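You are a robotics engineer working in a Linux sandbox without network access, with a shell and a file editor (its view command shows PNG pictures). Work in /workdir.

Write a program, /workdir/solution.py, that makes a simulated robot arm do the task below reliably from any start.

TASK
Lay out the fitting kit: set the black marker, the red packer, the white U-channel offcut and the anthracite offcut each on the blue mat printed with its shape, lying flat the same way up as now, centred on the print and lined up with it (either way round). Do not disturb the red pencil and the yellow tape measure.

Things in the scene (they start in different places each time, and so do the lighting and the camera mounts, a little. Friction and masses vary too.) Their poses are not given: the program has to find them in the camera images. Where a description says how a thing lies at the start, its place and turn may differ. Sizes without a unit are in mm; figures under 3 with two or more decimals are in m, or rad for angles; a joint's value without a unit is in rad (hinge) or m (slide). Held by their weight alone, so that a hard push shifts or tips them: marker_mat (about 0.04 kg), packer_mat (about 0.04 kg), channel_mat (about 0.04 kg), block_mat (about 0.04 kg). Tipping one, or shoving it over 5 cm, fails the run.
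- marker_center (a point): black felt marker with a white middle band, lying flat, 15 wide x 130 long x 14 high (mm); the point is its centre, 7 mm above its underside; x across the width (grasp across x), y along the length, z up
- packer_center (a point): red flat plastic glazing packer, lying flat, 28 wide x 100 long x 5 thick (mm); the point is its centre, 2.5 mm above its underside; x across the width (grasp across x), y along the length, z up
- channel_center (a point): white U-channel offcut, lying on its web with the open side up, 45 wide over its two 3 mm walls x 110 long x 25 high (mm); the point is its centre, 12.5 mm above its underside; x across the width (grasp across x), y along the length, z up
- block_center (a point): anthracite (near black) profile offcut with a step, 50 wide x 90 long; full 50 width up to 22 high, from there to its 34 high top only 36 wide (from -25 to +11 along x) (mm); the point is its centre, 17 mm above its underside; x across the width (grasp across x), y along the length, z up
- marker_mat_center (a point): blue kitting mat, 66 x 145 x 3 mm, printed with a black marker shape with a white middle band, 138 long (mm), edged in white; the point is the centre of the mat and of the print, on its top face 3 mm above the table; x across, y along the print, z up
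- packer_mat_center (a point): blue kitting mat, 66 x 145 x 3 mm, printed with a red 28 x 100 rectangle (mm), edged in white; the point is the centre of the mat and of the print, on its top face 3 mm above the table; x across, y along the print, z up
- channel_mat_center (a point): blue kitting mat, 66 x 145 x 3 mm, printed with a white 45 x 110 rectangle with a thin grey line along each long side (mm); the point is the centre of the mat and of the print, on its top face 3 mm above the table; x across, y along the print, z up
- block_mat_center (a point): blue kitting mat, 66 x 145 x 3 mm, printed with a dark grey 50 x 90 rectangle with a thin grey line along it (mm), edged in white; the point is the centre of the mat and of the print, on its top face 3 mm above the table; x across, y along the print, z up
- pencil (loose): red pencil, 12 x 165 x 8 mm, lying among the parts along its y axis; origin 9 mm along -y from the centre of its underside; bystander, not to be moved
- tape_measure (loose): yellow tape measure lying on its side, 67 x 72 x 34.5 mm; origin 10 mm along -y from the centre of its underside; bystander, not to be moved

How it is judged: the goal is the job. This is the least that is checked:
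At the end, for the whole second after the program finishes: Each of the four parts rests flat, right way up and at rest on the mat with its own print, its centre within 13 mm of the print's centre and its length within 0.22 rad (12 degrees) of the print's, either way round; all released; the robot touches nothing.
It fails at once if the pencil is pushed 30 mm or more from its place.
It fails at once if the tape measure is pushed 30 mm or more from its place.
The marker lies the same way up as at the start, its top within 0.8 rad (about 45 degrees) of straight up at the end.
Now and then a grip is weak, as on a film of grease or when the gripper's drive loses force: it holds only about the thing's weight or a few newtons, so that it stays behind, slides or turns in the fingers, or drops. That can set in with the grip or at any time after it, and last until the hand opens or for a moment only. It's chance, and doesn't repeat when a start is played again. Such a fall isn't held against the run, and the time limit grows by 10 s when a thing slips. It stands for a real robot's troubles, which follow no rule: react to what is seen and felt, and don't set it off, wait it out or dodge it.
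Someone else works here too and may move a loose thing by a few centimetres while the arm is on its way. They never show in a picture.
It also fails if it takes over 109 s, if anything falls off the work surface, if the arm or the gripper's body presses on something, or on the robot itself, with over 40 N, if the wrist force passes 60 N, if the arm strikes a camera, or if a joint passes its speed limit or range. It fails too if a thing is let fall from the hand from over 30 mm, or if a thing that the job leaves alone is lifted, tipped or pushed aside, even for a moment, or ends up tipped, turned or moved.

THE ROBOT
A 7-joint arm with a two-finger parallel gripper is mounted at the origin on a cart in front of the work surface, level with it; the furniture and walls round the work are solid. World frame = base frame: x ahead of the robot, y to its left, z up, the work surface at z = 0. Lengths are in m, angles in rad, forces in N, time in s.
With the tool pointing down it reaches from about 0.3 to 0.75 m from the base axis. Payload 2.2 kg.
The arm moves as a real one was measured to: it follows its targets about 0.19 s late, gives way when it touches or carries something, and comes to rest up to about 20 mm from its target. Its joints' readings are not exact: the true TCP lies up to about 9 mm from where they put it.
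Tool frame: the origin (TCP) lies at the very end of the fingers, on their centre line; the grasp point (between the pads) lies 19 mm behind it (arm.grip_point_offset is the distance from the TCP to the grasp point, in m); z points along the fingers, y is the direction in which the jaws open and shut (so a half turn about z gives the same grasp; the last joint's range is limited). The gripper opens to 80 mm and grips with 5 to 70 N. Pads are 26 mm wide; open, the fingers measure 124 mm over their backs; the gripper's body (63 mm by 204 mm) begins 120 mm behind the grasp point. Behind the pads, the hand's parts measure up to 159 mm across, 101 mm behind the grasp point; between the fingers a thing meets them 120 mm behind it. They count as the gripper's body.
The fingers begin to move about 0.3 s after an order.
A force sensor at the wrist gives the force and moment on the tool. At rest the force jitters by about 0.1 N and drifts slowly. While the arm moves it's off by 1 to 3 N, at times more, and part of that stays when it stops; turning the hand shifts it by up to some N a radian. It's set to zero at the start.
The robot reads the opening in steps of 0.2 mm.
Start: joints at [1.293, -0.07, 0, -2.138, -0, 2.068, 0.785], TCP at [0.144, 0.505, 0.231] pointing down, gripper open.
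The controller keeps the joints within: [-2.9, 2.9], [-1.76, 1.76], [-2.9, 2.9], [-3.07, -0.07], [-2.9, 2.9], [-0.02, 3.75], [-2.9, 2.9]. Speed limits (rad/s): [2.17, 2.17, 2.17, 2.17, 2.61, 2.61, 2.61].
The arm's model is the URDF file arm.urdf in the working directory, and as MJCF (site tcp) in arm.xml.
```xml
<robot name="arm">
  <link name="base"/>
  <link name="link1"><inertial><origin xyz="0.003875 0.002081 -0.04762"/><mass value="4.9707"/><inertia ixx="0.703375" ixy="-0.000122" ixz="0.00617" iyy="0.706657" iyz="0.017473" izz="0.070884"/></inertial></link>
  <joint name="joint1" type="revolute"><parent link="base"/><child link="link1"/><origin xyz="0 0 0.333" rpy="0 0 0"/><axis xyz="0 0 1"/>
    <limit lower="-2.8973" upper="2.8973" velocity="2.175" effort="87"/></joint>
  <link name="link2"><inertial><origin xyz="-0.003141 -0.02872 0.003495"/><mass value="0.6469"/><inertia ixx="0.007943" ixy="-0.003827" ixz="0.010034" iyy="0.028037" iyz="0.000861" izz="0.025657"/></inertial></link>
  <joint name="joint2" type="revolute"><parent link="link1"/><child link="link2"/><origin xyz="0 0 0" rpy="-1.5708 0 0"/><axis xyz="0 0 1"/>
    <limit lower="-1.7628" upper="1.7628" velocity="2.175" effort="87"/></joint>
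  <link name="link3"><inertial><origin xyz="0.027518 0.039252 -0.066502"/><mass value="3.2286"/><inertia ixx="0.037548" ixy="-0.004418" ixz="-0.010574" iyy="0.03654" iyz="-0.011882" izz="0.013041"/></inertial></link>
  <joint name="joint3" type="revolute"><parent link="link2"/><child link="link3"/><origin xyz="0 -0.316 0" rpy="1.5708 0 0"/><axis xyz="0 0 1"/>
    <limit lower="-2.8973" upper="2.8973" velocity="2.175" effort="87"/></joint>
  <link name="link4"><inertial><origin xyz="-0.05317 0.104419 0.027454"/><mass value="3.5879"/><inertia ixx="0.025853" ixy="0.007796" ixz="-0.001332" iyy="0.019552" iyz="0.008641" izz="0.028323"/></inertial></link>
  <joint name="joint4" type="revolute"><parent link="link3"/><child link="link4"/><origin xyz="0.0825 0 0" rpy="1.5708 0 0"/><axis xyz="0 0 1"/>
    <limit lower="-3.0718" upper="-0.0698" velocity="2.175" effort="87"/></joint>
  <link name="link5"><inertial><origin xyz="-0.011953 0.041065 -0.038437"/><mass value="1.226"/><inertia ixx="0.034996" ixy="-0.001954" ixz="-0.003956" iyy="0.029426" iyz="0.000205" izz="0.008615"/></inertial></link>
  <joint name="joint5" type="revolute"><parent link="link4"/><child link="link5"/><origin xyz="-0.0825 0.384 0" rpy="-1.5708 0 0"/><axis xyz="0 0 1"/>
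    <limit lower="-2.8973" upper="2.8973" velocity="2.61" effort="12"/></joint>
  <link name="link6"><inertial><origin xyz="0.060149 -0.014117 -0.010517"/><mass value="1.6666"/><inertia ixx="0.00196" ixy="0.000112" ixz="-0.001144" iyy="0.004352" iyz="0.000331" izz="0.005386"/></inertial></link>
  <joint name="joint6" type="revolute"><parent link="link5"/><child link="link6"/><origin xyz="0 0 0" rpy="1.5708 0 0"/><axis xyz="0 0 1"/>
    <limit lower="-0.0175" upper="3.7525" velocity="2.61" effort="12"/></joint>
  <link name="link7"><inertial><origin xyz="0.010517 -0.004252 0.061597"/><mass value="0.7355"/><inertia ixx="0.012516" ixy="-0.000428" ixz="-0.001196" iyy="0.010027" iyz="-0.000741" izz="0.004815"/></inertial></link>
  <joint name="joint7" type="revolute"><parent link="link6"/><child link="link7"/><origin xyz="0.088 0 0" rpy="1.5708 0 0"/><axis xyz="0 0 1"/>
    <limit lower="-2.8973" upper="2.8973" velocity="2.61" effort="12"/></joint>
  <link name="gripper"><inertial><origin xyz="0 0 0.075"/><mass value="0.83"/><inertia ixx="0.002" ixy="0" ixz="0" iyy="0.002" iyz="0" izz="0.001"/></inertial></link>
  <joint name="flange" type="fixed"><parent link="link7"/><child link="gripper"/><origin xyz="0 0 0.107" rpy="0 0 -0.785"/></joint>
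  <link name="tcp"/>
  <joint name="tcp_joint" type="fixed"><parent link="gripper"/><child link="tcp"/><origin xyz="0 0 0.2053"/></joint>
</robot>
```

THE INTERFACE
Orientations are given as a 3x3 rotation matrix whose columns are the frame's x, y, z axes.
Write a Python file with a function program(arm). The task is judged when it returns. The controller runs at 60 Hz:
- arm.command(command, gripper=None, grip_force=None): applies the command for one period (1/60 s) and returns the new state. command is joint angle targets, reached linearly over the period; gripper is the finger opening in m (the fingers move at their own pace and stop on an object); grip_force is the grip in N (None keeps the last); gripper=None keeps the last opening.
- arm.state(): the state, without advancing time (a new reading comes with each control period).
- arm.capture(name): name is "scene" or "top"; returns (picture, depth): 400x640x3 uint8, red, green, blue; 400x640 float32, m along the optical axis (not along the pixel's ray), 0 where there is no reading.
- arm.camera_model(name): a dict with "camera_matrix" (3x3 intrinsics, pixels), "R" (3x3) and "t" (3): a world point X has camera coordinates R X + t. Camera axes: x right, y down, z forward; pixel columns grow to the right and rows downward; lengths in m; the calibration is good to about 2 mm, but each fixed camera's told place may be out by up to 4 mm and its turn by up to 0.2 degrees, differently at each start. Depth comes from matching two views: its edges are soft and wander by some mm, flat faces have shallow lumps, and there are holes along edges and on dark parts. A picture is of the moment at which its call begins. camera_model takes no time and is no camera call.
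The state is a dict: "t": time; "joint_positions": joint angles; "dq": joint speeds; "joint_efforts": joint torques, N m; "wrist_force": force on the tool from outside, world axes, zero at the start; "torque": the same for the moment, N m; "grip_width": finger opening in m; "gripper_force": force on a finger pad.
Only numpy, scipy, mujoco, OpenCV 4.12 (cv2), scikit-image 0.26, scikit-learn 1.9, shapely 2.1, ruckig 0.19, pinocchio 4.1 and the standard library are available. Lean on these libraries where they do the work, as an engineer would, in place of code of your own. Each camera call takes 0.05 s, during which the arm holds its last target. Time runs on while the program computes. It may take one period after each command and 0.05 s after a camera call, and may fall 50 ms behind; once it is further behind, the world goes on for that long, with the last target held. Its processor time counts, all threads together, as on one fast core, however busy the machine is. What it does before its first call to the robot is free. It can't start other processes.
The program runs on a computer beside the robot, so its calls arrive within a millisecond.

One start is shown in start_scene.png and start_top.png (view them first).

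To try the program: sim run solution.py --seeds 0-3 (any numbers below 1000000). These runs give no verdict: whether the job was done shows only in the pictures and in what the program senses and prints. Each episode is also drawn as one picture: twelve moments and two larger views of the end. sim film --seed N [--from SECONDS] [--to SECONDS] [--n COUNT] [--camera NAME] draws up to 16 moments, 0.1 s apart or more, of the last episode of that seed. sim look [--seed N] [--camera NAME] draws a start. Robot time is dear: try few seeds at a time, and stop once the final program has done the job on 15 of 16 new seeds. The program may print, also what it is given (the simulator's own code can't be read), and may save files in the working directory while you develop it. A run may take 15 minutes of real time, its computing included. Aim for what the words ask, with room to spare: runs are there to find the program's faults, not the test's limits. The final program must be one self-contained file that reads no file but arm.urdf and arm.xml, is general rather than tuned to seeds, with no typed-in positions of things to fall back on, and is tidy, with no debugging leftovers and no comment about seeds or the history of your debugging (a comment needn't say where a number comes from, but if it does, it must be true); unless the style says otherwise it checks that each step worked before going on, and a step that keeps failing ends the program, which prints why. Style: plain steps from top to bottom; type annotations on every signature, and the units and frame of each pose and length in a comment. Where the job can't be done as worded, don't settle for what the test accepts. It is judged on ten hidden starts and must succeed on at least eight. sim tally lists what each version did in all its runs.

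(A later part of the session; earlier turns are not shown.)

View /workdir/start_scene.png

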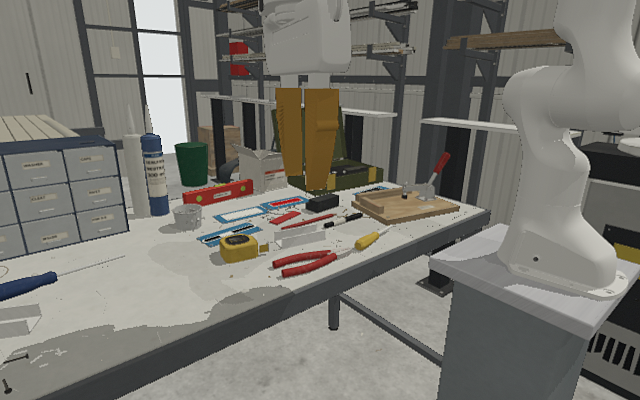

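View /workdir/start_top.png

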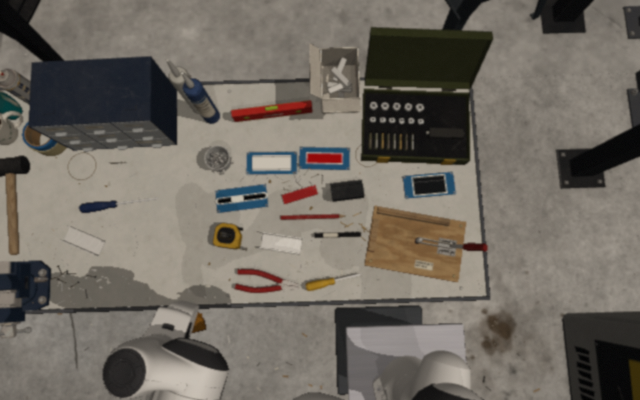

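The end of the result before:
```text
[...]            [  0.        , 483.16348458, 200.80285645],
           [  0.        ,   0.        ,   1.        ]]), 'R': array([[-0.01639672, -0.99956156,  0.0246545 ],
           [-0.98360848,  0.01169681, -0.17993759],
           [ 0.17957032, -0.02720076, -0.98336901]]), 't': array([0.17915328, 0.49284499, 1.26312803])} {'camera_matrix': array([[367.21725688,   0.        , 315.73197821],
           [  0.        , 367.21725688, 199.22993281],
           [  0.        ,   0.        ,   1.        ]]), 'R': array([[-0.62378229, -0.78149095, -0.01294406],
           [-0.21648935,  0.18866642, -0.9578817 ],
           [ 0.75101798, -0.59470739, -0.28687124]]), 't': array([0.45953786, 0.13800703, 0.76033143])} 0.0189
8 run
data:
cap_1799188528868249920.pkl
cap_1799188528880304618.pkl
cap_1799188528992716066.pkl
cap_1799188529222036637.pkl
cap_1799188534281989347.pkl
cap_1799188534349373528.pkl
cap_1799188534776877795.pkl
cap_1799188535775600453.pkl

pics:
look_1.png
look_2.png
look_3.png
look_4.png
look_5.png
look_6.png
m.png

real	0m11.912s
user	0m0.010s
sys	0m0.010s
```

```bash
cd /workdir/data; i=0; for f in 529222036637 528992716066 528868249920 528880304618 534349373528 534281989347 534776877795 535775600453; do mv cap_1799188$f.pkl s$i.pkl; i=$((i+1)); done; cd ..
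cat > dev/v.py <<'E'
import pickle,numpy as np,cv2
def ortho(img,m,z=0,res=.001,x0=.2,x1=.85,y0=-.25,y1=.6,interp=cv2.INTER_CUBIC):
    X,Y=np.meshgrid(np.arange(x1,x0,-res),np.arange(y1,y0,-res),indexing='ij')
    P=np.stack([X,Y,0*X+z],-1)@m['R'].T+m['t']; p=P@m['camera_matrix'].T
    return cv2.remap(img,(p[...,0]/p[...,2]).astype('f4'),(p[...,1]/p[...,2]).astype('f4'),interp)
def pts(d,m):
    v,u=np.indices(d.shape); r=np.stack([u,v,np.ones_like(u)],-1)@np.linalg.inv(m['camera_matrix']).T
    return (r*d[...,None]-m['t'])@m['R']
def hcol(h,d,lo=-.005,hi=.04):
    c=cv2.applyColorMap(np.clip((h-lo)/(hi-lo)*255,0,255).astype('u1'),cv2.COLORMAP_TURBO); c[d==0]=0; return c
if __name__=="__main__":
  rows=[]
  for s in (4,6):
    D=pickle.load(open(f'data/s{s}.pkl','rb')); m=D['top_m']
    print(-m['R'].T@m['t'],-D['scene_m']['R'].T@D['scene_m']['t'])
    im,d=D['top'][0]; im2,d2=D['top'][1]
    ok=(d>0)&(d2>0)
    print((im.astype(float)-im2).std(),np.median(abs(d-d2)[150:280,200:450]))
    h=pts(d,m)[...,2]
    rows.append(np.hstack([ortho(im[...,::-1].copy(),m),ortho(hcol(h,d),m,interp=cv2.INTER_NEAREST)]))
  cv2.imwrite('pics/m.png',np.vstack(rows))
E
python3 dev/v.py
```

View /workdir/pics/m.png

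```text
[0.26084089 0.19618255 1.32765389] [-0.22951875  0.80097386  0.38249814]
0.8741377987876168 0.0028409958
[0.24329611 0.17750654 1.35654198] [-0.22384323  0.8064333   0.38368162]
0.8921750787226406 0.0028879046
```

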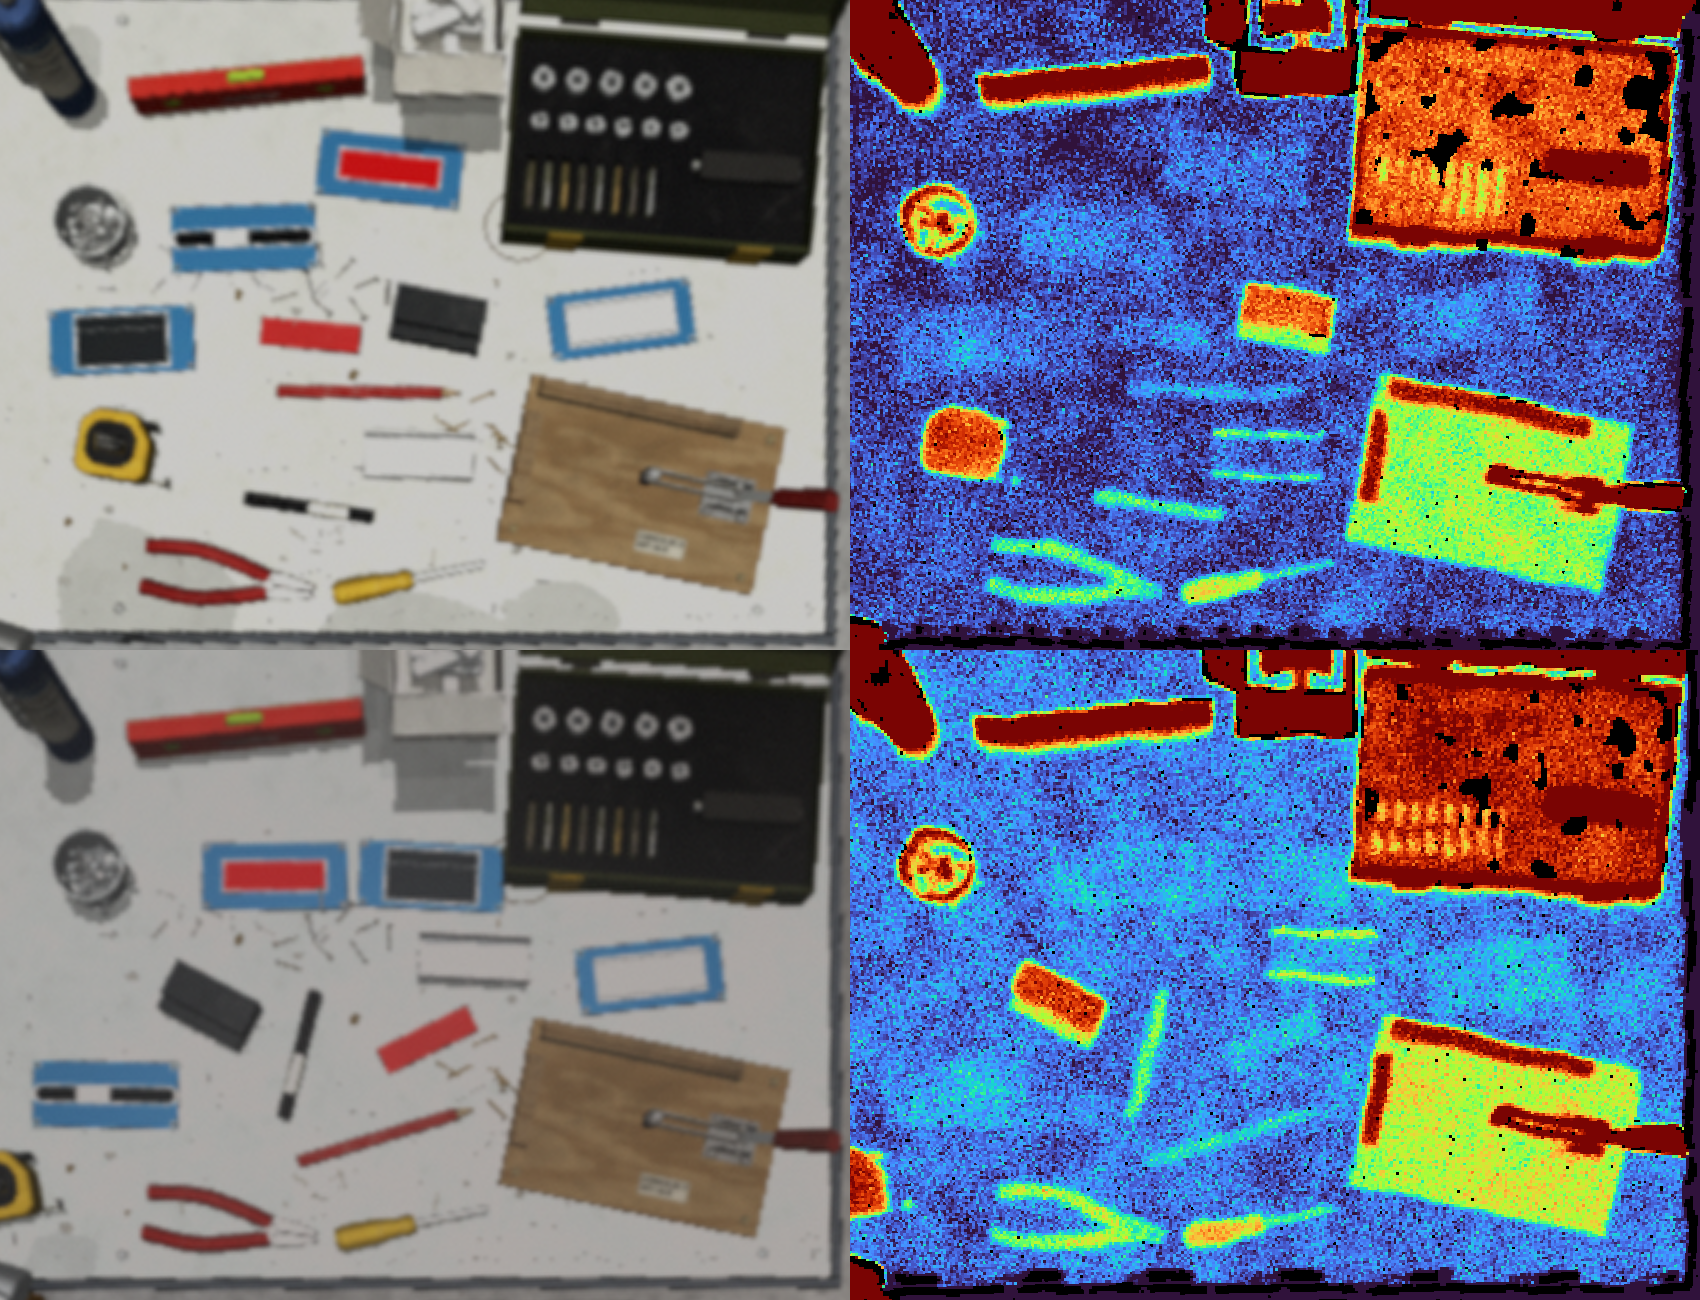

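```bash
cd /workdir; cat > dev/ex.py <<'E'
import numpy as np, pickle, mujoco, time
from scipy.spatial.transform import Rotation as Ro
M=mujoco.MjModel.from_xml_path("arm.xml"); Dt=mujoco.MjData(M)
def fk(q):
    Dt.qpos[:]=q; mujoco.mj_kinematics(M,Dt); mujoco.mj_comPos(M,Dt)
    J=np.zeros((6,7)); mujoco.mj_jacSite(M,Dt,J[:3],J[3:],0)
    return Dt.site_xpos[0].copy(),Dt.site_xmat[0].reshape(3,3).copy(),J
def ik(p,R,q):
    q=q.copy()
    for _ in range(3):
        a,b,J=fk(q); e=np.r_[p-a,Ro.from_matrix(R@b.T).as_rotvec()]
        i=[0,1,3,4,5,6]; q[i]+=np.linalg.solve(J[:,i],e)
    return q
def down(y): return Ro.from_euler('z',y).as_matrix()@np.diag([1,-1,-1.])
def program(arm):
    L=[];C=[]
    S=dict(q=arm.state()['joint_positions'].copy(),I=np.zeros(7))
    def cmd(g=None):
        s=arm.command(S['q']+S['I'],g); L.append((S['q'].copy(),S['I'].copy(),s)); return s
    def move(p,R,T,g=None):
        a,b,_=fk(S['q']); w=Ro.from_matrix(R@b.T).as_rotvec(); p=np.array(p)
        for u in np.linspace(0,1,int(T*60)):
            s=u**3*(10-15*u+6*u*u); S['q']=ik(a+(p-a)*s,Ro.from_rotvec(w*s).as_matrix()@b,S['q']); cmd(g)
    def hold(T,k=0):
        for _ in range(int(T*60)):
            s=cmd(); S['I']+=k/60*(S['q']-s['joint_positions'])
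    def cap():
        C.append(dict(s=arm.state(),top=[arm.capture('top') for _ in range(2)],scene=[arm.capture('scene') for _ in range(2)]))
    cap()
    move([.144,.505,.231],down(-.67),1.5); hold(.7); cap()
    move([.144,.505,.231],down(.9),1.5); hold(.7); cap()
    for p,R,g in [([.45,.3,.1],down(np.pi/2),.05),([.45,.05,.1],down(np.pi/2),.05),([.58,.15,.08],down(np.pi/2),.05),
        ([.48,.2,.09],Ro.from_euler('x',.6).as_matrix()@down(np.pi/2),.0),
        ([.48,.2,.09],Ro.from_euler('x',-.6).as_matrix()@down(np.pi/2),.0),
        ([.5,.2,.09],Ro.from_euler('y',-.7).as_matrix()@down(0),.0),([.45,-.05,.25],down(np.pi/2),.05)]:
        S['I']*=0
        move(p,R,1.7,g); hold(.7); hold(1.2,3); cap()
    pickle.dump(dict(L=L,C=C,top_m=arm.camera_model('top'),scene_m=arm.camera_model('scene')),open('/workdir/data/ex.pkl','wb'))
E
sim run dev/ex.py --seeds 1
cat > dev/a.py <<'E'
import sys; sys.path.insert(0,'dev')
from ex import *; import cv2
np.set_printoptions(precision=1,suppress=True,linewidth=200)
D=pickle.load(open('data/ex.pkl','rb'))
for q,I,s in D['L'][::12]:
    a,R,_=fk(q); b,R2,_=fk(s['joint_positions'])
    print('%.1f'%s['t'],a*1e3,(b-a)*1e3,(s['joint_positions']-q-I)*1e3,s['wrist_force'],'%.1f'%(s['grip_width']*1e3))
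im=[np.hstack([c['top'][0][0][100:400,100:520],c['scene'][0][0][:300,150:450]]) for c in D['C']]
cv2.imwrite('pics/m.png',np.vstack([np.hstack(im[i:i+2]) for i in range(0,10,2)])[...,::-1])
E
python3 dev/a.py
```

View /workdir/pics/m.png

```text
seed 1: stopped at 31.60 s: the program stopped with an error, or used up its computing time (31.6 s)
  peaks (forces smoothed over 0.04 s; joint_speed as a share of its limit): {'wrist_N': 8.06, 'joint_speed': 1.01}
  printed:
    Traceback (most recent call last):
      File "/workdir/dev/ex.py", line 38, in program
        pickle.dump(dict(L=L,C=C,top_m=arm.camera_model('top'),scene_m=arm.camera_model('scene')),open('/workdir/data/ex.pkl','wb'))
        ~~~~~~~~~~~^^^^^^^^^^^^^^^^^^^^^^^^^^^^^^^^^^^^^^^^^^^^^^^^^^^^^^^^^^^^^^^^^^^^^^^^^^^^^^^^^^^^^^^^^^^^^^^^^^^^^^^^^^^^^^^^^
    OSError: [Errno 27] File too large
seed 1 drawn, picture: /workdir/pics/film_9_1.png
1 run
Traceback (most recent call last):
  File "/workdir/dev/a.py", line 4, in <module>
    D=pickle.load(open('data/ex.pkl','rb'))
_pickle.UnpicklingError: pickle data was truncated
```

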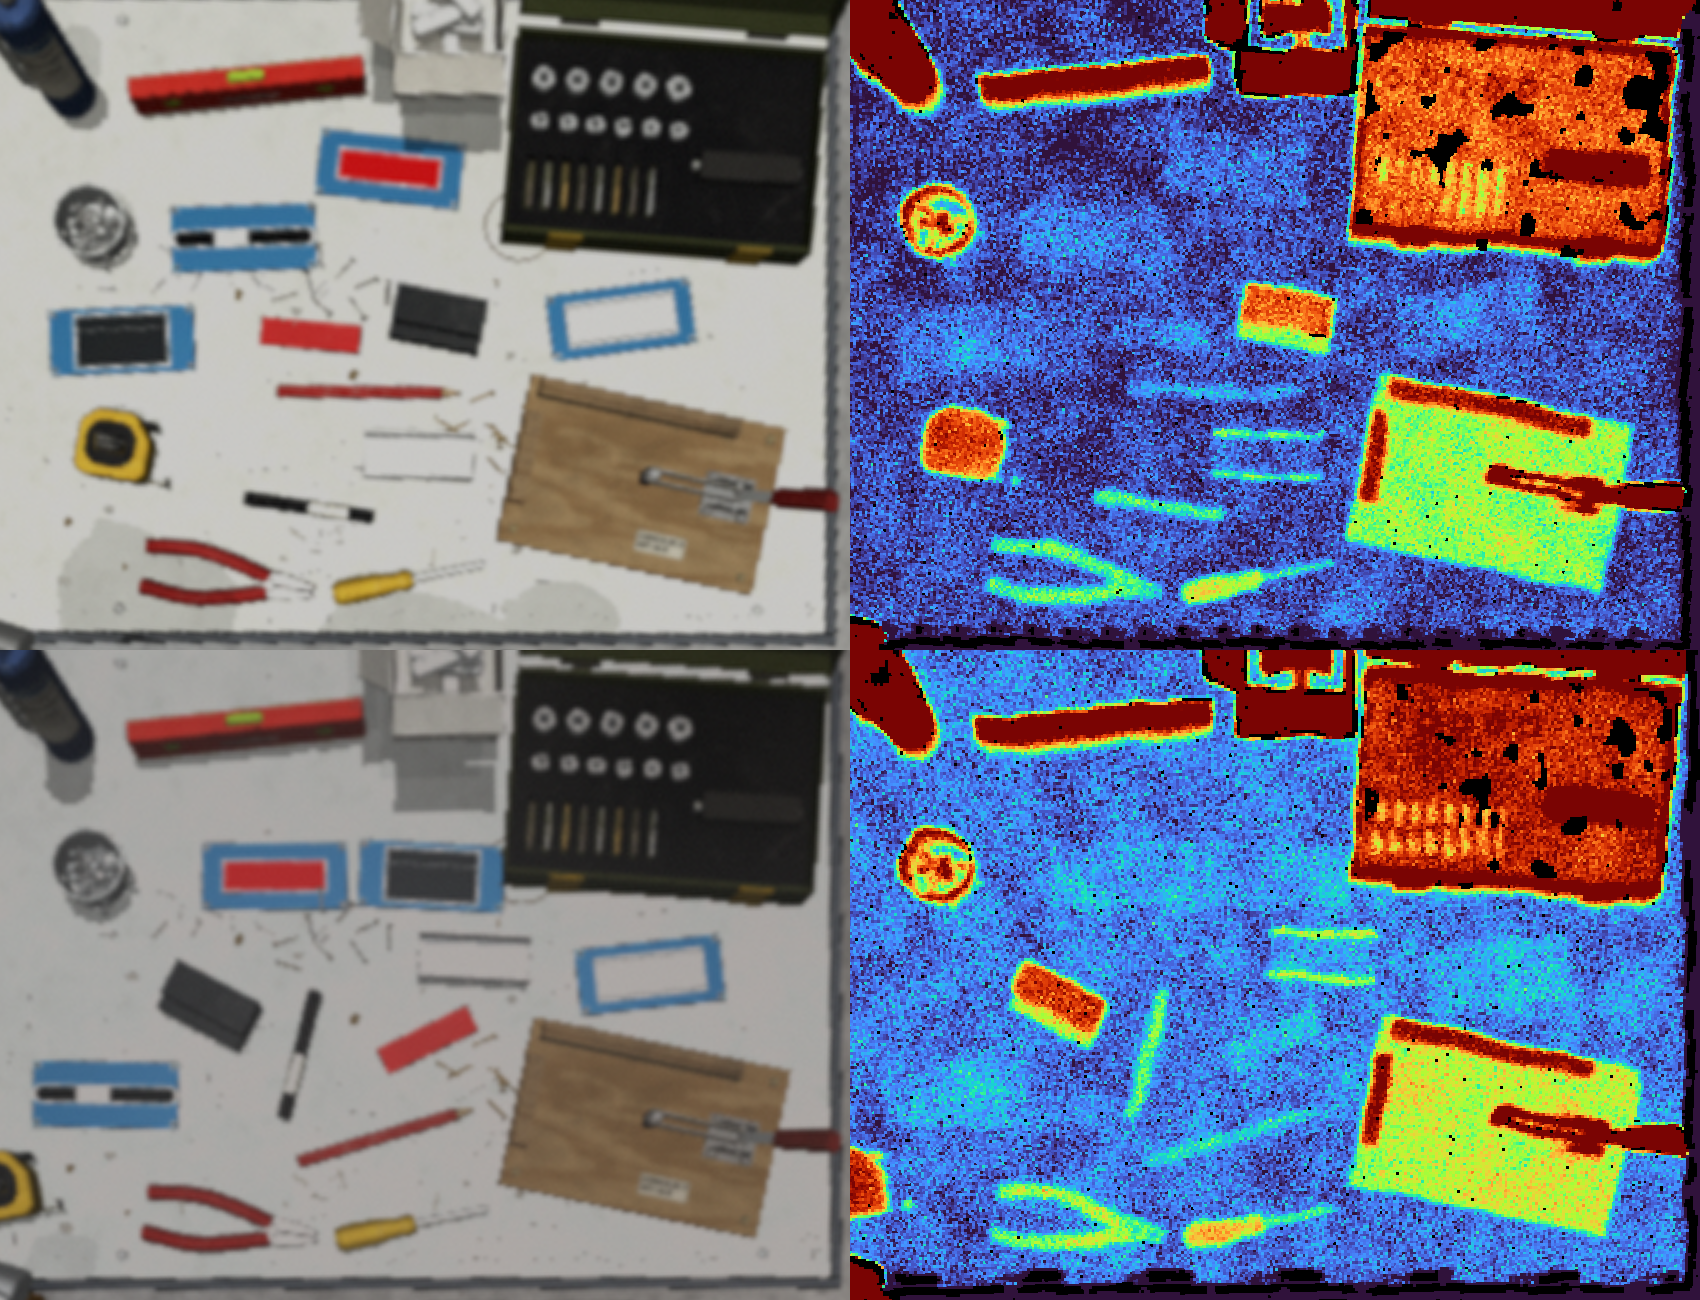

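```bash
cd /workdir; ls -la data/ex.pkl; cat > dev/rec.py <<'E'
import pickle
u=pickle._Unpickler(open('data/ex.pkl','rb'))
try: u.load()
except Exception as e: print(type(e))
vals=list(u.memo.values())
L=[v for v in vals if isinstance(v,list) and len(v)>1000][0]
C=[v for v in vals if isinstance(v,dict) and 'scene' in v]
D=pickle.load(open('data/s1.pkl','rb'))
print(len(L),len(C))
pickle.dump(dict(L=L,C=C,top_m=D['top_m'],scene_m=D['scene_m']),open('data/ex1.pkl','wb'))
E
python3 dev/rec.py; sed -i "s/ex.pkl/ex1.pkl/; s/^cv2.imwrite/im+=[0*im[0]]*(10-len(im))\ncv2.imwrite/" dev/a.py; python3 dev/a.py
```

View /workdir/pics/m.png

```text
-rw-r--r-- 1 agent agent 67108864 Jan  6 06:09 data/ex.pkl
<class 'EOFError'>
1776 9
0.2 [143.9 504.7 229. ] [0. 0. 0.] [ 0. -0.  0.  0. -0. -0.  0.] [0.  0.  0.1] 80.4
0.4 [143.9 504.7 229.1] [-0.  -0.1 -0.7] [  0.    1.3  -0.   -0.   -0.1   0.  -38.8] [0.1 0.3 0. ] 80.4
0.6 [143.9 504.8 229.3] [-0.1 -0.4 -1.9] [   0.2    3.6    0.    -0.1   -0.5    0.1 -199.8] [-0.4  0.6 -0.3] 80.4
0.8 [144.  504.8 229.7] [-0.1 -0.4 -2.4] [   0.4    4.5   -0.    -0.    -1.     0.1 -371. ] [-0.3  0.6 -0.5] 80.4
1.0 [144.  504.9 230.2] [-0.1 -0.5 -2.8] [   0.5    5.6   -0.     0.3   -1.1   -0.1 -469.9] [-0.  -0.8  0.8] 80.4
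1.2 [144.  504.9 230.6] [-0.2 -0.6 -3.3] [   0.3    6.6   -0.     0.4   -0.7   -0.2 -486.8] [-0.4  0.3 -0.3] 80.4
1.4 [144.  505.  230.9] [-0.2 -0.6 -3.6] [   0.1    7.2    0.     0.4   -0.2   -0.1 -347. ] [ 0.6  0.1 -0.1] 80.4
1.6 [144. 505. 231.] [-0.2 -0.6 -3.7] [  -0.     7.3   -0.     0.3    0.    -0.  -139.5] [-1.2  1.5 -0.8] 80.4
1.8 [144. 505. 231.] [-0.2 -0.6 -3.7] [ -0.    7.3  -0.    0.3   0.   -0.  -40.5] [-0.6  0.6  0.1] 80.4
2.0 [144. 505. 231.] [-0.2 -0.6 -3.7] [ -0.    7.3   0.    0.3   0.   -0.  -23.8] [-0.5  0.4  0.2] 80.4
2.2 [144. 505. 231.] [-0.2 -0.6 -3.7] [ -0.    7.3  -0.    0.3   0.   -0.  -21.5] [-0.5  0.1  0. ] 80.4
2.6 [144. 505. 231.] [-0.2 -0.6 -3.7] [ -0.    7.3   0.    0.3   0.   -0.  -21.1] [-0.5  0.3  0.2] 80.4
2.8 [144. 505. 231.] [-0.2 -0.6 -3.7] [-0.   7.3 -0.   0.3  0.  -0.1 10. ] [-0.7  0.2  0.1] 80.4
3.0 [144. 505. 231.] [-0.2 -0.6 -3.7] [ -0.    7.3   0.    0.3   0.   -0.  152.5] [-0.4  0.2 -0.1] 80.4
3.2 [144. 505. 231.] [-0.2 -0.6 -3.7] [ -0.    7.3   0.    0.3   0.   -0.1 294.8] [ 0.2  0.5 -0.6] 80.4
3.4 [144. 505. 231.] [-0.2 -0.6 -3.7] [ -0.    7.3  -0.    0.3   0.   -0.  372.2] [0.9 0.3 1. ] 80.4
3.6 [144. 505. 231.] [-0.2 -0.6 -3.7] [ -0.    7.3   0.    0.4   0.   -0.  352.2] [ 0.2 -0.3 -1.3] 80.4
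3.8 [144. 505. 231.] [-0.2 -0.6 -3.7] [ -0.    7.3   0.    0.3   0.   -0.  244.5] [ 0.7  0.1 -0.4] 80.4
4.0 [144. 505. 231.] [-0.2 -0.6 -3.7] [ -0.    7.3  -0.    0.3   0.   -0.  105.3] [-0.5  0.3 -0.5] 80.4
4.2 [144. 505. 231.] [-0.2 -0.6 -3.7] [-0.   7.3  0.   0.3  0.  -0.  30. ] [-0.1 -0.3 -0. ] 80.4
4.4 [144. 505. 231.] [-0.2 -0.6 -3.7] [-0.   7.3  0.   0.3  0.  -0.  17.2] [-0.1  0.   0.1] 80.4
4.6 [144. 505. 231.] [-0.2 -0.6 -3.7] [-0.   7.3 -0.   0.3  0.  -0.  15.4] [-0.2 -0.  -0.1] 80.4
5.0 [144. 505. 231.] [-0.2 -0.6 -3.7] [-0.   7.3 -0.   0.3  0.  -0.  15.2] [-0.3  0.1 -0.1] 80.4
5.2 [148.3 502.1 229.2] [-4.4  2.2 -1.9] [ 9.3 10.3 -0.   8.7  0.  -5.4 33.2] [-0.3  0.1 -0. ] 80.4
5.4 [171.8 486.4 219.1] [-25.5  16.4   7.3] [ 56.4  23.8   0.   49.1   0.  -34.3 113.3] [-1.1  0.3 -0.3] 72.8
5.6 [219.  454.7 198.9] [-48.3  33.3  16.8] [112.4  34.8  -0.   90.1   0.  -75.4 213.6] [-1.7  2.1  0.4] 53.5
5.8 [282.8 412.  171.6] [-59.1  44.9  22.1] [148.6  14.7  -2.4  83.6   0.  -90.  282.9] [-1.8  1.2 -1.1] 50.1
6.0 [349.7 367.2 142.9] [-59.4  42.1  26.1] [151.  -41.8  -7.2  28.5   0.  -85.6 292.1] [-0.4  1.6  0.3] 50.1
6.2 [405.2 330.  119.2] [-50.1  30.2  24.2] [117.8 -77.9  -8.7 -24.5   0.  -63.5 239.1] [0.6 2.  2.8] 50.1
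6.4 [438.8 307.5 104.8] [-35.4  11.8  12.4] [ 67.3 -70.6  -8.8 -53.8   0.  -27.3 147.9] [0.9 0.2 0.5] 50.1
6.6 [449.7 300.2 100.1] [-16.9  -2.7   1.3] [ 22.8 -32.7  -8.8 -37.2   0.  -10.4  58.3] [ 0.6  0.  -1.1] 50.1
6.8 [450. 300. 100.] [-7.2 -6.2 -3.7] [  7.1  -6.5  -8.8 -16.    0.   -7.8  18.7] [ 0.6  0.2 -1. ] 50.1
7.0 [450. 300. 100.] [-6.3 -4.6 -3.3] [  7.1  -4.1  -7.4 -11.7   0.   -7.8  15.5] [0.4 0.2 0.1] 50.1
7.2 [450. 300. 100.] [-6.1 -4.4 -3.1] [  7.1  -4.1  -7.2 -11.3   0.   -7.8  15.1] [0.2 0.3 0.1] 50.1
7.4 [450. 300. 100.] [-6.1 -4.4 -3.1] [  7.1  -4.1  -7.2 -11.3   0.   -7.8  15. ] [ 0.  -0.1 -0.1] 50.1
7.6 [450. 300. 100.] [-5.8 -4.1 -2.7] [ 11.4  -6.6 -11.4 -17.1   0.  -12.5  21.8] [-0.2  0.  -0.5] 50.1
7.8 [450. 300. 100.] [-3.4 -1.8 -0.6] [ 15.6  -9.1 -14.4 -17.5   0.  -14.5  21.4] [-0.4  0.3  0.9] 50.1
8.0 [450. 300. 100.] [-1.3  0.3  1.2] [ 19.9 -11.5 -16.6 -15.9   0.  -14.1  19.4] [0.1 0.4 0.6] 50.1
8.2 [450. 300. 100.] [-0.4  0.9  1.2] [ 22.  -12.4 -17.6 -15.2   0.  -13.2  17.9] [ 0.2  0.5 -0.2] 50.1
8.4 [450. 300. 100.] [0.1 0.3 0.2] [ 20.2 -10.8 -16.6 -14.6   0.  -12.   16.7] [0.1 0.1 0.4] 50.1
8.8 [450. 300. 100.] [ 0.4 -0.  -0.4] [-1.   1.6  0.6  0.8  0.   0.7 -1.1] [-0.1  0.   0.3] 50.1
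9.0 [450.  296.5 100. ] [ 0.2  3.4 -0.8] [ 4.4  7.3  0.6  7.8  0.  -1.2  4.3] [ 0.   0.  -0.2] 50.1
9.2 [450.  277.3 100. ] [-0.  21.1 -1.9] [ 32.7  34.6   0.6  42.9   0.  -11.4  34.7] [0.2 0.9 0.8] 50.1
9.4 [450.  238.7 100. ] [ 1.2 42.6 -6.9] [ 69.1  80.9   0.6  93.1   0.  -28.6  77.9] [-0.4  1.8 -0.6] 50.1
9.6 [450.  186.6 100. ] [ 4.8 54.  -9.7] [ 94.6 107.5  -1.  118.9   0.  -39.  103.5] [-0.8  0.7  0.5] 50.1
9.8 [450.  131.9 100. ] [ 7.1 53.2 -8.6] [103.7 100.4  -3.9 108.2   0.  -37.4 111.4] [ 2.1 -0.1  1.6] 50.1
10.0 [450.   86.6 100. ] [ 6.  41.7 -7. ] [ 89.6  75.3  -5.4  78.3   0.  -32.5  97.3] [ 0.4  0.6 -0.6] 50.1
10.2 [450.   59.1 100. ] [ 3.5 24.1 -5.9] [ 56.3  51.   -5.5  50.3   0.  -27.8  64.9] [ 0.7 -1.7  1.6] 50.1
10.4 [450.   50.3 100. ] [ 1.5  7.2 -5.5] [ 20.8  36.7  -5.5  33.8   0.  -24.8  30. ] [-0.1 -0.6 -0.3] 50.1
10.6 [450.  50. 100.] [ 0.6  0.9 -5.5] [  7.1  31.9  -5.5  27.8   0.  -23.3  15.9] [ 0.5  0.1 -0.3] 50.1
10.8 [450.  50. 100.] [ 0.4  0.8 -5.6] [  7.1  31.7  -5.5  27.1   0.  -22.8  15.8] [ 0.2  0.2 -0.1] 50.1
11.0 [450.  50. 100.] [ 0.4  0.8 -5.6] [  7.1  31.7  -5.5  27.1   0.  -22.8  15.8] [0.2 0.2 0. ] 50.1
11.2 [450.  50. 100.] [ 0.4  0.8 -5.6] [  7.1  31.7  -5.5  27.1   0.  -22.8  15.8] [0.4 0.4 0.1] 50.1
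11.4 [450.  50. 100.] [ 0.9  0.9 -5.4] [ 11.4  49.5  -8.8  41.8   0.  -32.7  23.1] [ 0.5  0.4 -0.4] 50.1
11.6 [450.  50. 100.] [ 1.4  1.  -3.4] [ 15.6  54.1 -12.1  44.4   0.  -29.6  22.6] [-0.4  0.1 -0.3] 50.1
11.8 [450.  50. 100.] [ 0.1  0.8 -0.3] [ 19.7  43.7 -15.5  36.7   0.  -25.9  19.9] [0.2 0.3 0. ] 50.1
12.0 [450.  50. 100.] [-1.2  0.   1.7] [ 21.7  30.2 -18.3  27.    0.  -24.2  17.3] [ 0.7 -0.2 -0. ] 50.1
12.2 [450.  50. 100.] [-1.5 -0.4  1.7] [ 20.2  22.7 -17.8  21.    0.  -23.2  15.9] [0.4 0.1 0.1] 50.1
12.6 [450.  50. 100.] [-1.6 -0.3  1.7] [ -0.8 -10.5   0.5  -7.8   0.    1.   -1.6] [0.3 0.1 0.3] 50.1
12.8 [451.8  51.4  99.7] [-4.1 -1.7  0.7] [ -3.4 -13.4   0.6 -13.9   0.    1.2  -4.2] [0.3 0.2 0.1] 50.1
13.0 [461.8  59.1  98.2] [-15.   -9.4  -0.4] [-17.1 -39.2   0.6 -47.    0.    2.8 -18.2] [-0.3 -0.6  0.1] 50.1
13.2 [481.9  74.5  95.1] [-27.  -19.3   2.7] [-33.2 -82.7   0.6 -93.6   0.    9.2 -43.7] [ 0.9 -0.7  1. ] 50.1
13.4 [509.   95.4  90.9] [-34.4 -24.8   6.2] [ -38.2 -114.9    0.6 -132.7    0.    24.   -54.1] [-0.7 -0.9 -0.5] 50.1
13.6 [537.4 117.2  86.6] [-34.7 -25.    6.8] [ -34.  -121.5    0.6 -152.4    0.    46.7  -51.4] [-0.5 -0.5  0. ] 50.1
13.8 [561.  135.4  82.9] [-28.6 -20.8   4.2] [ -25.5 -102.9    0.6 -143.8    0.    62.1  -43.7] [ 1.4 -1.3 -1.3] 50.1
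14.0 [575.3 146.4  80.7] [-18.9 -13.7   0.5] [ -15.7  -67.6    0.6 -106.     0.    57.2  -34.5] [ 0.6 -0.5 -0.8] 50.1
14.2 [579.9 149.9  80. ] [-7.8 -6.3 -3. ] [ -7.7 -28.8   0.6 -58.    0.   45.8 -26.9] [ 0.3 -0.   0.4] 50.1
14.4 [580. 150.  80.] [-1.4 -3.  -5. ] [ -4.9  -6.9   0.6 -30.    0.   38.3 -24.1] [-0.   0.3 -0.4] 50.1
14.6 [580. 150.  80.] [-0.4 -2.7 -4.8] [ -4.9  -4.2   0.6 -25.3   0.   36.  -24.1] [ 0.1  0.3 -0.2] 50.1
14.8 [580. 150.  80.] [-0.3 -2.7 -4.7] [ -4.9  -4.2   0.6 -24.8   0.   35.5 -24.1] [ 0.   0.  -0.1] 50.1
15.0 [580. 150.  80.] [-0.3 -2.7 -4.7] [ -4.9  -4.2   0.6 -24.8   0.   35.5 -24.1] [0.1 0.  0. ] 50.1
15.2 [580. 150.  80.] [-0.7 -2.8 -4.3] [ -7.7  -6.7   0.9 -37.7   0.   52.  -35.4] [-0.3  0.2 -0.7] 50.1
15.4 [580. 150.  80.] [-0.9 -1.8 -1.5] [ -8.7  -9.2   1.2 -38.1   0.   47.8 -34.1] [ 0.5 -0.2  0.5] 50.1
15.6 [580. 150.  80.] [-0.3 -0.   1.2] [ -7.1 -11.2   1.6 -32.6   0.   38.6 -28.1] [-0.1  0.   0. ] 50.1
15.8 [580. 150.  80.] [0.2 0.7 1.2] [ -6.1 -10.3   1.9 -28.4   0.   34.4 -24.2] [ 0.1  0.2 -0.4] 50.1
16.0 [580. 150.  80.] [-0.1  0.6 -0.1] [ -5.8  -7.3   2.3 -26.    0.   32.6 -22.6] [ 0.  -0.   0.1] 50.1
16.4 [580. 150.  80.] [-0.2  0.6 -0.6] [ 0.5  2.5  0.6  2.8  0.  -3.   2.5] [0.1 0.1 0. ] 50.1
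16.6 [578.6 150.7  80.1] [ 1.  -0.1 -1.2] [  1.8   8.    0.6  10.1 -11.5  -7.7  11.9] [0.2 0.2 0.2] 50.1
16.8 [570.9 154.5  80.9] [ 7.6 -3.2 -2.9] [  8.8  33.2   0.6  47.9 -70.5 -31.8  64.9] [ 0.1  0.4 -0. ] 42.3
17.0 [555.5 162.3  82.5] [17.1 -3.1 -8.5] [  17.8   75.9    0.6  103.4 -138.7  -56.1  130.3] [0.9 0.5 0.2] 22.6
17.2 [534.6 172.7  84.5] [ 25.3  -3.7 -12.8] [  19.9  100.9    0.6  131.8 -192.9  -47.5  179.6] [ 0.6  0.5 -1.2] 3.1
17.4 [512.8 183.6  86.7] [ 26.7  -4.  -12. ] [  20.5   94.9   -0.3  125.  -203.2  -22.8  190.9] [ 0.  -0.6 -0.8] 0.5
17.6 [494.6 192.7  88.5] [ 23.3  -3.8 -10.4] [  20.9   74.1   -0.9   96.4 -162.8    7.2  156.7] [-0.5  0.4 -0.4] 0.5
17.8 [483.6 198.2  89.6] [ 18.2  -4.7 -11.7] [ 19.   55.4  -0.9  60.6 -98.9  34.7  98. ] [ 0.2 -0.  -1.2] 0.5
18.0 [480.1 199.9  90. ] [ 10.4  -3.5 -12.7] [ 13.2  43.2  -0.9  33.5 -43.1  32.7  43.8] [-0.2  0.1 -0.2] 0.5
18.2 [480. 200.  90.] [  6.7  -2.3 -11.9] [  9.6  36.7  -0.9  22.5 -19.7  25.8  21.3] [ 0.3 -0.3  0.3] 0.5
18.4 [480. 200.  90.] [  6.6  -1.9 -11.1] [  9.6  34.7  -0.9  21.7 -17.7  24.8  20.5] [ 0.  -0.2  0. ] 0.5
18.6 [480. 200.  90.] [  6.6  -1.8 -11. ] [  9.6  34.6  -0.9  21.7 -17.6  24.7  20.5] [ 0.3  0.1 -0.2] 0.5
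18.8 [480. 200.  90.] [  6.6  -1.8 -11. ] [  9.6  34.6  -0.9  21.7 -17.6  24.7  20.5] [ 0.  -0.2 -0.1] 0.5
19.0 [480. 200.  90.] [  6.   -1.1 -10.4] [ 15.2  53.9  -1.5  33.8 -25.2  36.5  30. ] [ 0.1 -0.1 -0.2] 0.5
19.2 [480. 200.  90.] [ 3.3  0.3 -5.8] [ 16.7  57.8  -2.   37.1 -22.8  34.   27.7] [ 0.4 -0.1 -0. ] 0.5
19.4 [480. 200.  90.] [0.6 0.  0.1] [ 13.6  45.7  -2.6  30.6 -19.4  26.7  23. ] [ 0.2 -0.1 -0.1] 0.5
19.6 [480. 200.  90.] [-1.2 -0.4  2.8] [ 11.7  31.6  -3.1  21.2 -17.6  23.2  20.8] [-0.2  0.   0. ] 0.5
19.8 [480. 200.  90.] [-2.  -0.5  2.5] [ 11.2  24.3  -3.7  15.  -17.1  21.6  19.9] [ 0.2 -0.1 -0.3] 0.5
20.2 [480. 200.  90.] [-2.  -0.5  2.5] [ -0.9 -10.9  -0.9  -8.1   0.9  -2.7  -1.3] [ 0.   0.  -0.3] 0.5
20.4 [480. 200.  90.] [-2.7 -0.6  1. ] [ -9.4  -3.7  -0.9  -6.8  19.9 -14.  -23.8] [ 0.5  0.4 -0.5] 0.5
20.6 [480. 200.  90.] [-4.6 -1.9 -1.9] [ -51.4   17.7   -0.9   -1.8  118.3  -65.3 -148.8] [-0.5 -1.1 -0.8] 0.5
20.8 [480. 200.  90.] [-5.  -6.8 -9.1] [ -88.7   33.2   -0.9   -3.4  270.2  -73.5 -316.9] [-0.1 -1.3 -0.8] 0.5
21.0 [480. 200.  90.] [ -5.9  -6.7 -10.8] [ -93.4    2.3   -0.4  -48.   375.5   22.1 -409.8] [ 0.7 -0.6  0.4] 0.5
21.2 [480. 200.  90.] [-6.1 -1.1 -4.5] [ -99.6  -76.1    5.  -135.1  293.8  172.7 -318.1] [-1.   0.3 -0.1] 0.5
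21.4 [480. 200.  90.] [-13.7   1.    1.7] [ -87.2 -138.     6.9 -177.9  167.   201.8 -181.1] [-0.1  1.   1. ] 0.5
21.6 [480. 200.  90.] [-13.8   1.1   1.4] [ -54.9 -121.2    6.9 -146.9   85.4  152.1  -89.8] [-0.8  0.1  0.1] 0.5
21.8 [480. 200.  90.] [-10.2   3.   -5.1] [-22.3 -54.8   6.9 -78.7  36.6  82.5 -36.9] [0.2 1.  0.5] 0.5
22.0 [480. 200.  90.] [ -6.    4.3 -10.1] [ -9.7  -9.2   6.9 -32.7  16.9  45.7 -18.6] [-0.1  0.7 -0.6] 0.5
22.2 [480. 200.  90.] [-3.7  4.  -9.2] [ -9.7  -3.2   6.3 -22.1  14.6  38.1 -18.3] [0.3 0.4 0.3] 0.5
22.4 [480. 200.  90.] [-3.1  4.3 -8.4] [ -9.7  -3.2   6.3 -20.   14.6  36.5 -18.3] [0.1 0.4 0.3] 0.5
22.6 [480. 200.  90.] [-3.1  4.3 -8.4] [ -9.7  -3.2   6.3 -20.   14.6  36.4 -18.3] [0.2 0.4 0.3] 0.5
22.8 [480. 200.  90.] [-3.   3.3 -7.5] [-15.6  -5.2  10.1 -30.4  21.   53.3 -27.6] [0.2 0.3 0.2] 0.5
23.0 [480. 200.  90.] [-1.3  0.4 -3.1] [-21.3  -7.1  13.9 -30.9  19.   50.  -27.5] [0.4 0.7 0. ] 0.5
23.2 [480. 200.  90.] [ 0.  -0.4  0.6] [-23.   -9.1  15.8 -26.7  15.8  41.4 -23.7] [0.9 0.2 0.1] 0.5
23.4 [480. 200.  90.] [ 0.1 -0.   1.8] [-19.9 -11.   14.6 -25.   14.3  36.8 -20.3] [0.2 0.4 0.2] 0.5
23.6 [480. 200.  90.] [-0.2 -0.   1.3] [-17.3 -11.6  13.1 -25.   13.7  35.1 -18.6] [0.3 0.3 0.3] 0.5
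24.0 [480. 200.  90.] [-0.3 -0.6  0. ] [ 1.5  1.  -1.   0.7 -1.  -2.8  2.1] [ 0.3  0.5 -0.1] 0.5
24.2 [480.3 200.   90. ] [-0.7 -0.7 -0.3] [  6.9  11.3  -1.   11.8  -6.2 -17.8 -15.4] [0.1 0.6 0.2] 0.5
24.4 [481.8 200.   90. ] [-0.3  0.8 -1.4] [ 33.6  65.2  -1.   76.  -30.5 -94.6 -95.9] [0.  0.2 0.1] 0.5
24.6 [484.9 200.   90. ] [ 5.1  6.9 -9.3] [  61.4  152.5   -1.   185.6  -41.1 -196.6 -192.2] [-0.2  1.3 -1.5] 0.5
24.8 [489.1 200.   90. ] [ 13.8   9.2 -12.8] [  69.7  196.6   -1.4  270.7    2.7 -290.1 -304.7] [ 0.8  1.3 -0.9] 0.5
25.0 [493.4 200.   90. ] [19.4  8.2 -9.8] [  78.9  151.9   -2.8  252.7  236.7 -308.7 -526.3] [ 1.  -1.4  0.5] 0.5
25.2 [497.1 200.   90. ] [17.7  0.8 -5.3] [   71.8    56.6    -4.     76.4   622.6  -142.7 -1026.7] [ 0.1 -0.1  0.6] 0.5
25.4 [499.3 200.   90. ] [ 5.9 -3.5 -6.2] [  -17.6    24.     -4.      1.8   540.4    19.4 -1173.2] [0.3 0.2 1.6] 0.5
25.6 [500. 200.  90.] [ -5.1  -1.7 -10.9] [ -25.    22.6   -3.4    4.9  149.5   48.1 -844.2] [-1.3  0.1 -0.9] 0.5
25.8 [500. 200.  90.] [ -5.3  -1.1 -11.3] [  -9.9   22.6   -3.4    5.1   20.4   26.4 -394.6] [-1.2  0.8 -0.2] 0.5
26.0 [500. 200.  90.] [ -5.1  -0.7 -11.1] [  -6.5   22.6   -3.4    5.1   10.5   21.8 -220. ] [-0.4 -0.   0.2] 0.5
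26.2 [500. 200.  90.] [ -5.   -0.8 -11.1] [  -6.5   22.6   -3.4    5.1   10.5   21.4 -197.7] [-0.3  0.1 -0.2] 0.5
26.4 [500. 200.  90.] [ -5.   -0.8 -11.1] [  -6.5   22.6   -3.4    5.1   10.5   21.3 -194.6] [-0.5 -0.  -0.3] 0.5
26.6 [500. 200.  90.] [ -4.3  -1.2 -10.4] [ -10.4   35.1   -5.4    8.2   16.8   31.8 -311. ] [-0.4  0.2 -0.7] 0.5
26.8 [500. 200.  90.] [-1.  -1.7 -5.5] [ -12.5   37.9   -7.4   11.3   21.3   32.8 -427.6] [-0.9 -0.5 -0.2] 0.5
27.0 [500. 200.  90.] [1.8 0.2 0.4] [ -10.3   32.6   -7.7   14.3   19.8   30.  -544.3] [-0.2  0.3  0.3] 0.5
27.2 [500. 200.  90.] [2.6 1.7 2.9] [  -7.9   28.6   -6.7   17.4   17.    27.8 -660.9] [-0.3 -0.2 -0. ] 0.5
27.4 [500. 200.  90.] [2.6 1.9 3. ] [  -7.    27.8   -6.4   20.5   14.7   27.4 -777.5] [-0.4 -0.1 -0.4] 0.5
27.8 [500. 200.  90.] [0.8 1.  1.3] [   1.4   -1.3    0.1    1.3   -2.    -0.5 -194.4] [-0.6  0.1  0.2] 0.5
28.0 [499.3 196.5  92.2] [ 1.   4.3 -1.7] [  19.1    9.3    0.1    4.2    1.2  -22.5 -154.2] [-0.3  0.2  0.1] 0.5
28.2 [495.5 177.3 104.5] [  4.6  19.8 -15.1] [ 105.8   55.5    0.1   20.9  -23.6 -128.9   79.2] [-0.3  1.8 -0. ] 8.2
28.4 [487.7 138.7 129.2] [  8.2  42.6 -36.6] [  147.5   172.5    -0.    236.9 -1007.2  -174.9  1329.6] [-1.4  0.6 -1.2] 27.7
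28.6 [477.3  86.6 162.6] [-16.   81.8 -67.5] [   -7.    262.9    -6.2    82.8 -1733.9   316.   2264.5] [-7.   1.  -2.6] 47.3
28.8 [466.4  31.9 197.6] [ 24.4  35.1 -49.1] [  159.9   118.4     3.8  -107.9 -1151.9   338.   2203.5] [ 1.7  4.7 -0.9] 49.9
29.0 [457.3 -13.4 226.6] [ 16.4 -41.4 -19.2] [  86.6  -22.1   -6.9 -139.6 -538.3  229.  1969.1] [ 1.6 -4.   1.3] 50.1
29.2 [451.8 -40.9 244.2] [ -1.4  -5.5 -16.1] [  21.8  -52.2  -10.8 -112.2  -52.8  135.3 1608. ] [-2.9  0.4 -1. ] 50.1
29.4 [450.1 -49.7 249.8] [-1.8  3.1 -6.9] [  13.7  -37.5  -10.8  -63.7    4.2   67.3 1205.3] [0.4 1.1 0.6] 50.1
29.6 [450. -50. 250.] [ 0.1  2.2 -4.5] [ 11.9 -17.4 -10.8 -34.    5.   39.6 765.8] [ 1.1 -0.1 -0.2] 50.1
29.8 [450. -50. 250.] [ 0.6  2.  -5.9] [ 11.6  -9.8 -10.8 -29.2   5.   37.1 324.5] [-0.1  0.4 -0.6] 50.1
30.0 [450. -50. 250.] [ 0.   1.9 -6.2] [ 11.1  -9.3 -10.8 -28.9   5.   35.2  60.4] [ 0.6  0.3 -0.1] 50.1
30.2 [450. -50. 250.] [-0.1  1.9 -6.2] [ 11.1  -9.3 -10.8 -28.7   5.   34.5  20.5] [ 0.2  0.5 -0.1] 50.1
30.4 [450. -50. 250.] [-0.6  2.  -5.6] [ 17.8 -14.8 -17.1 -43.7   8.   50.5  22.3] [ 0.6  0.4 -0.5] 50.1
30.6 [450. -50. 250.] [-0.9  2.6 -2.1] [ 23.8 -18.4 -20.8 -44.3  11.   46.5  19.6] [ 0.2 -0.1  0.7] 50.1
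30.8 [450. -50. 250.] [-0.1  2.2  0.8] [ 23.4 -17.7 -19.3 -36.6  14.   37.9  15.7] [ 0.1 -0.2  0.2] 50.1
31.0 [450. -50. 250.] [0.7 0.8 0.8] [ 19.8 -13.4 -16.8 -30.3  15.3  33.8  12.6] [ 0.2 -0.1 -0.2] 50.1
31.2 [450. -50. 250.] [ 0.6 -0.2 -0.1] [ 17.6  -8.9 -15.7 -27.1  14.4  32.1  10.9] [0.1 0.3 0.2] 50.1
```

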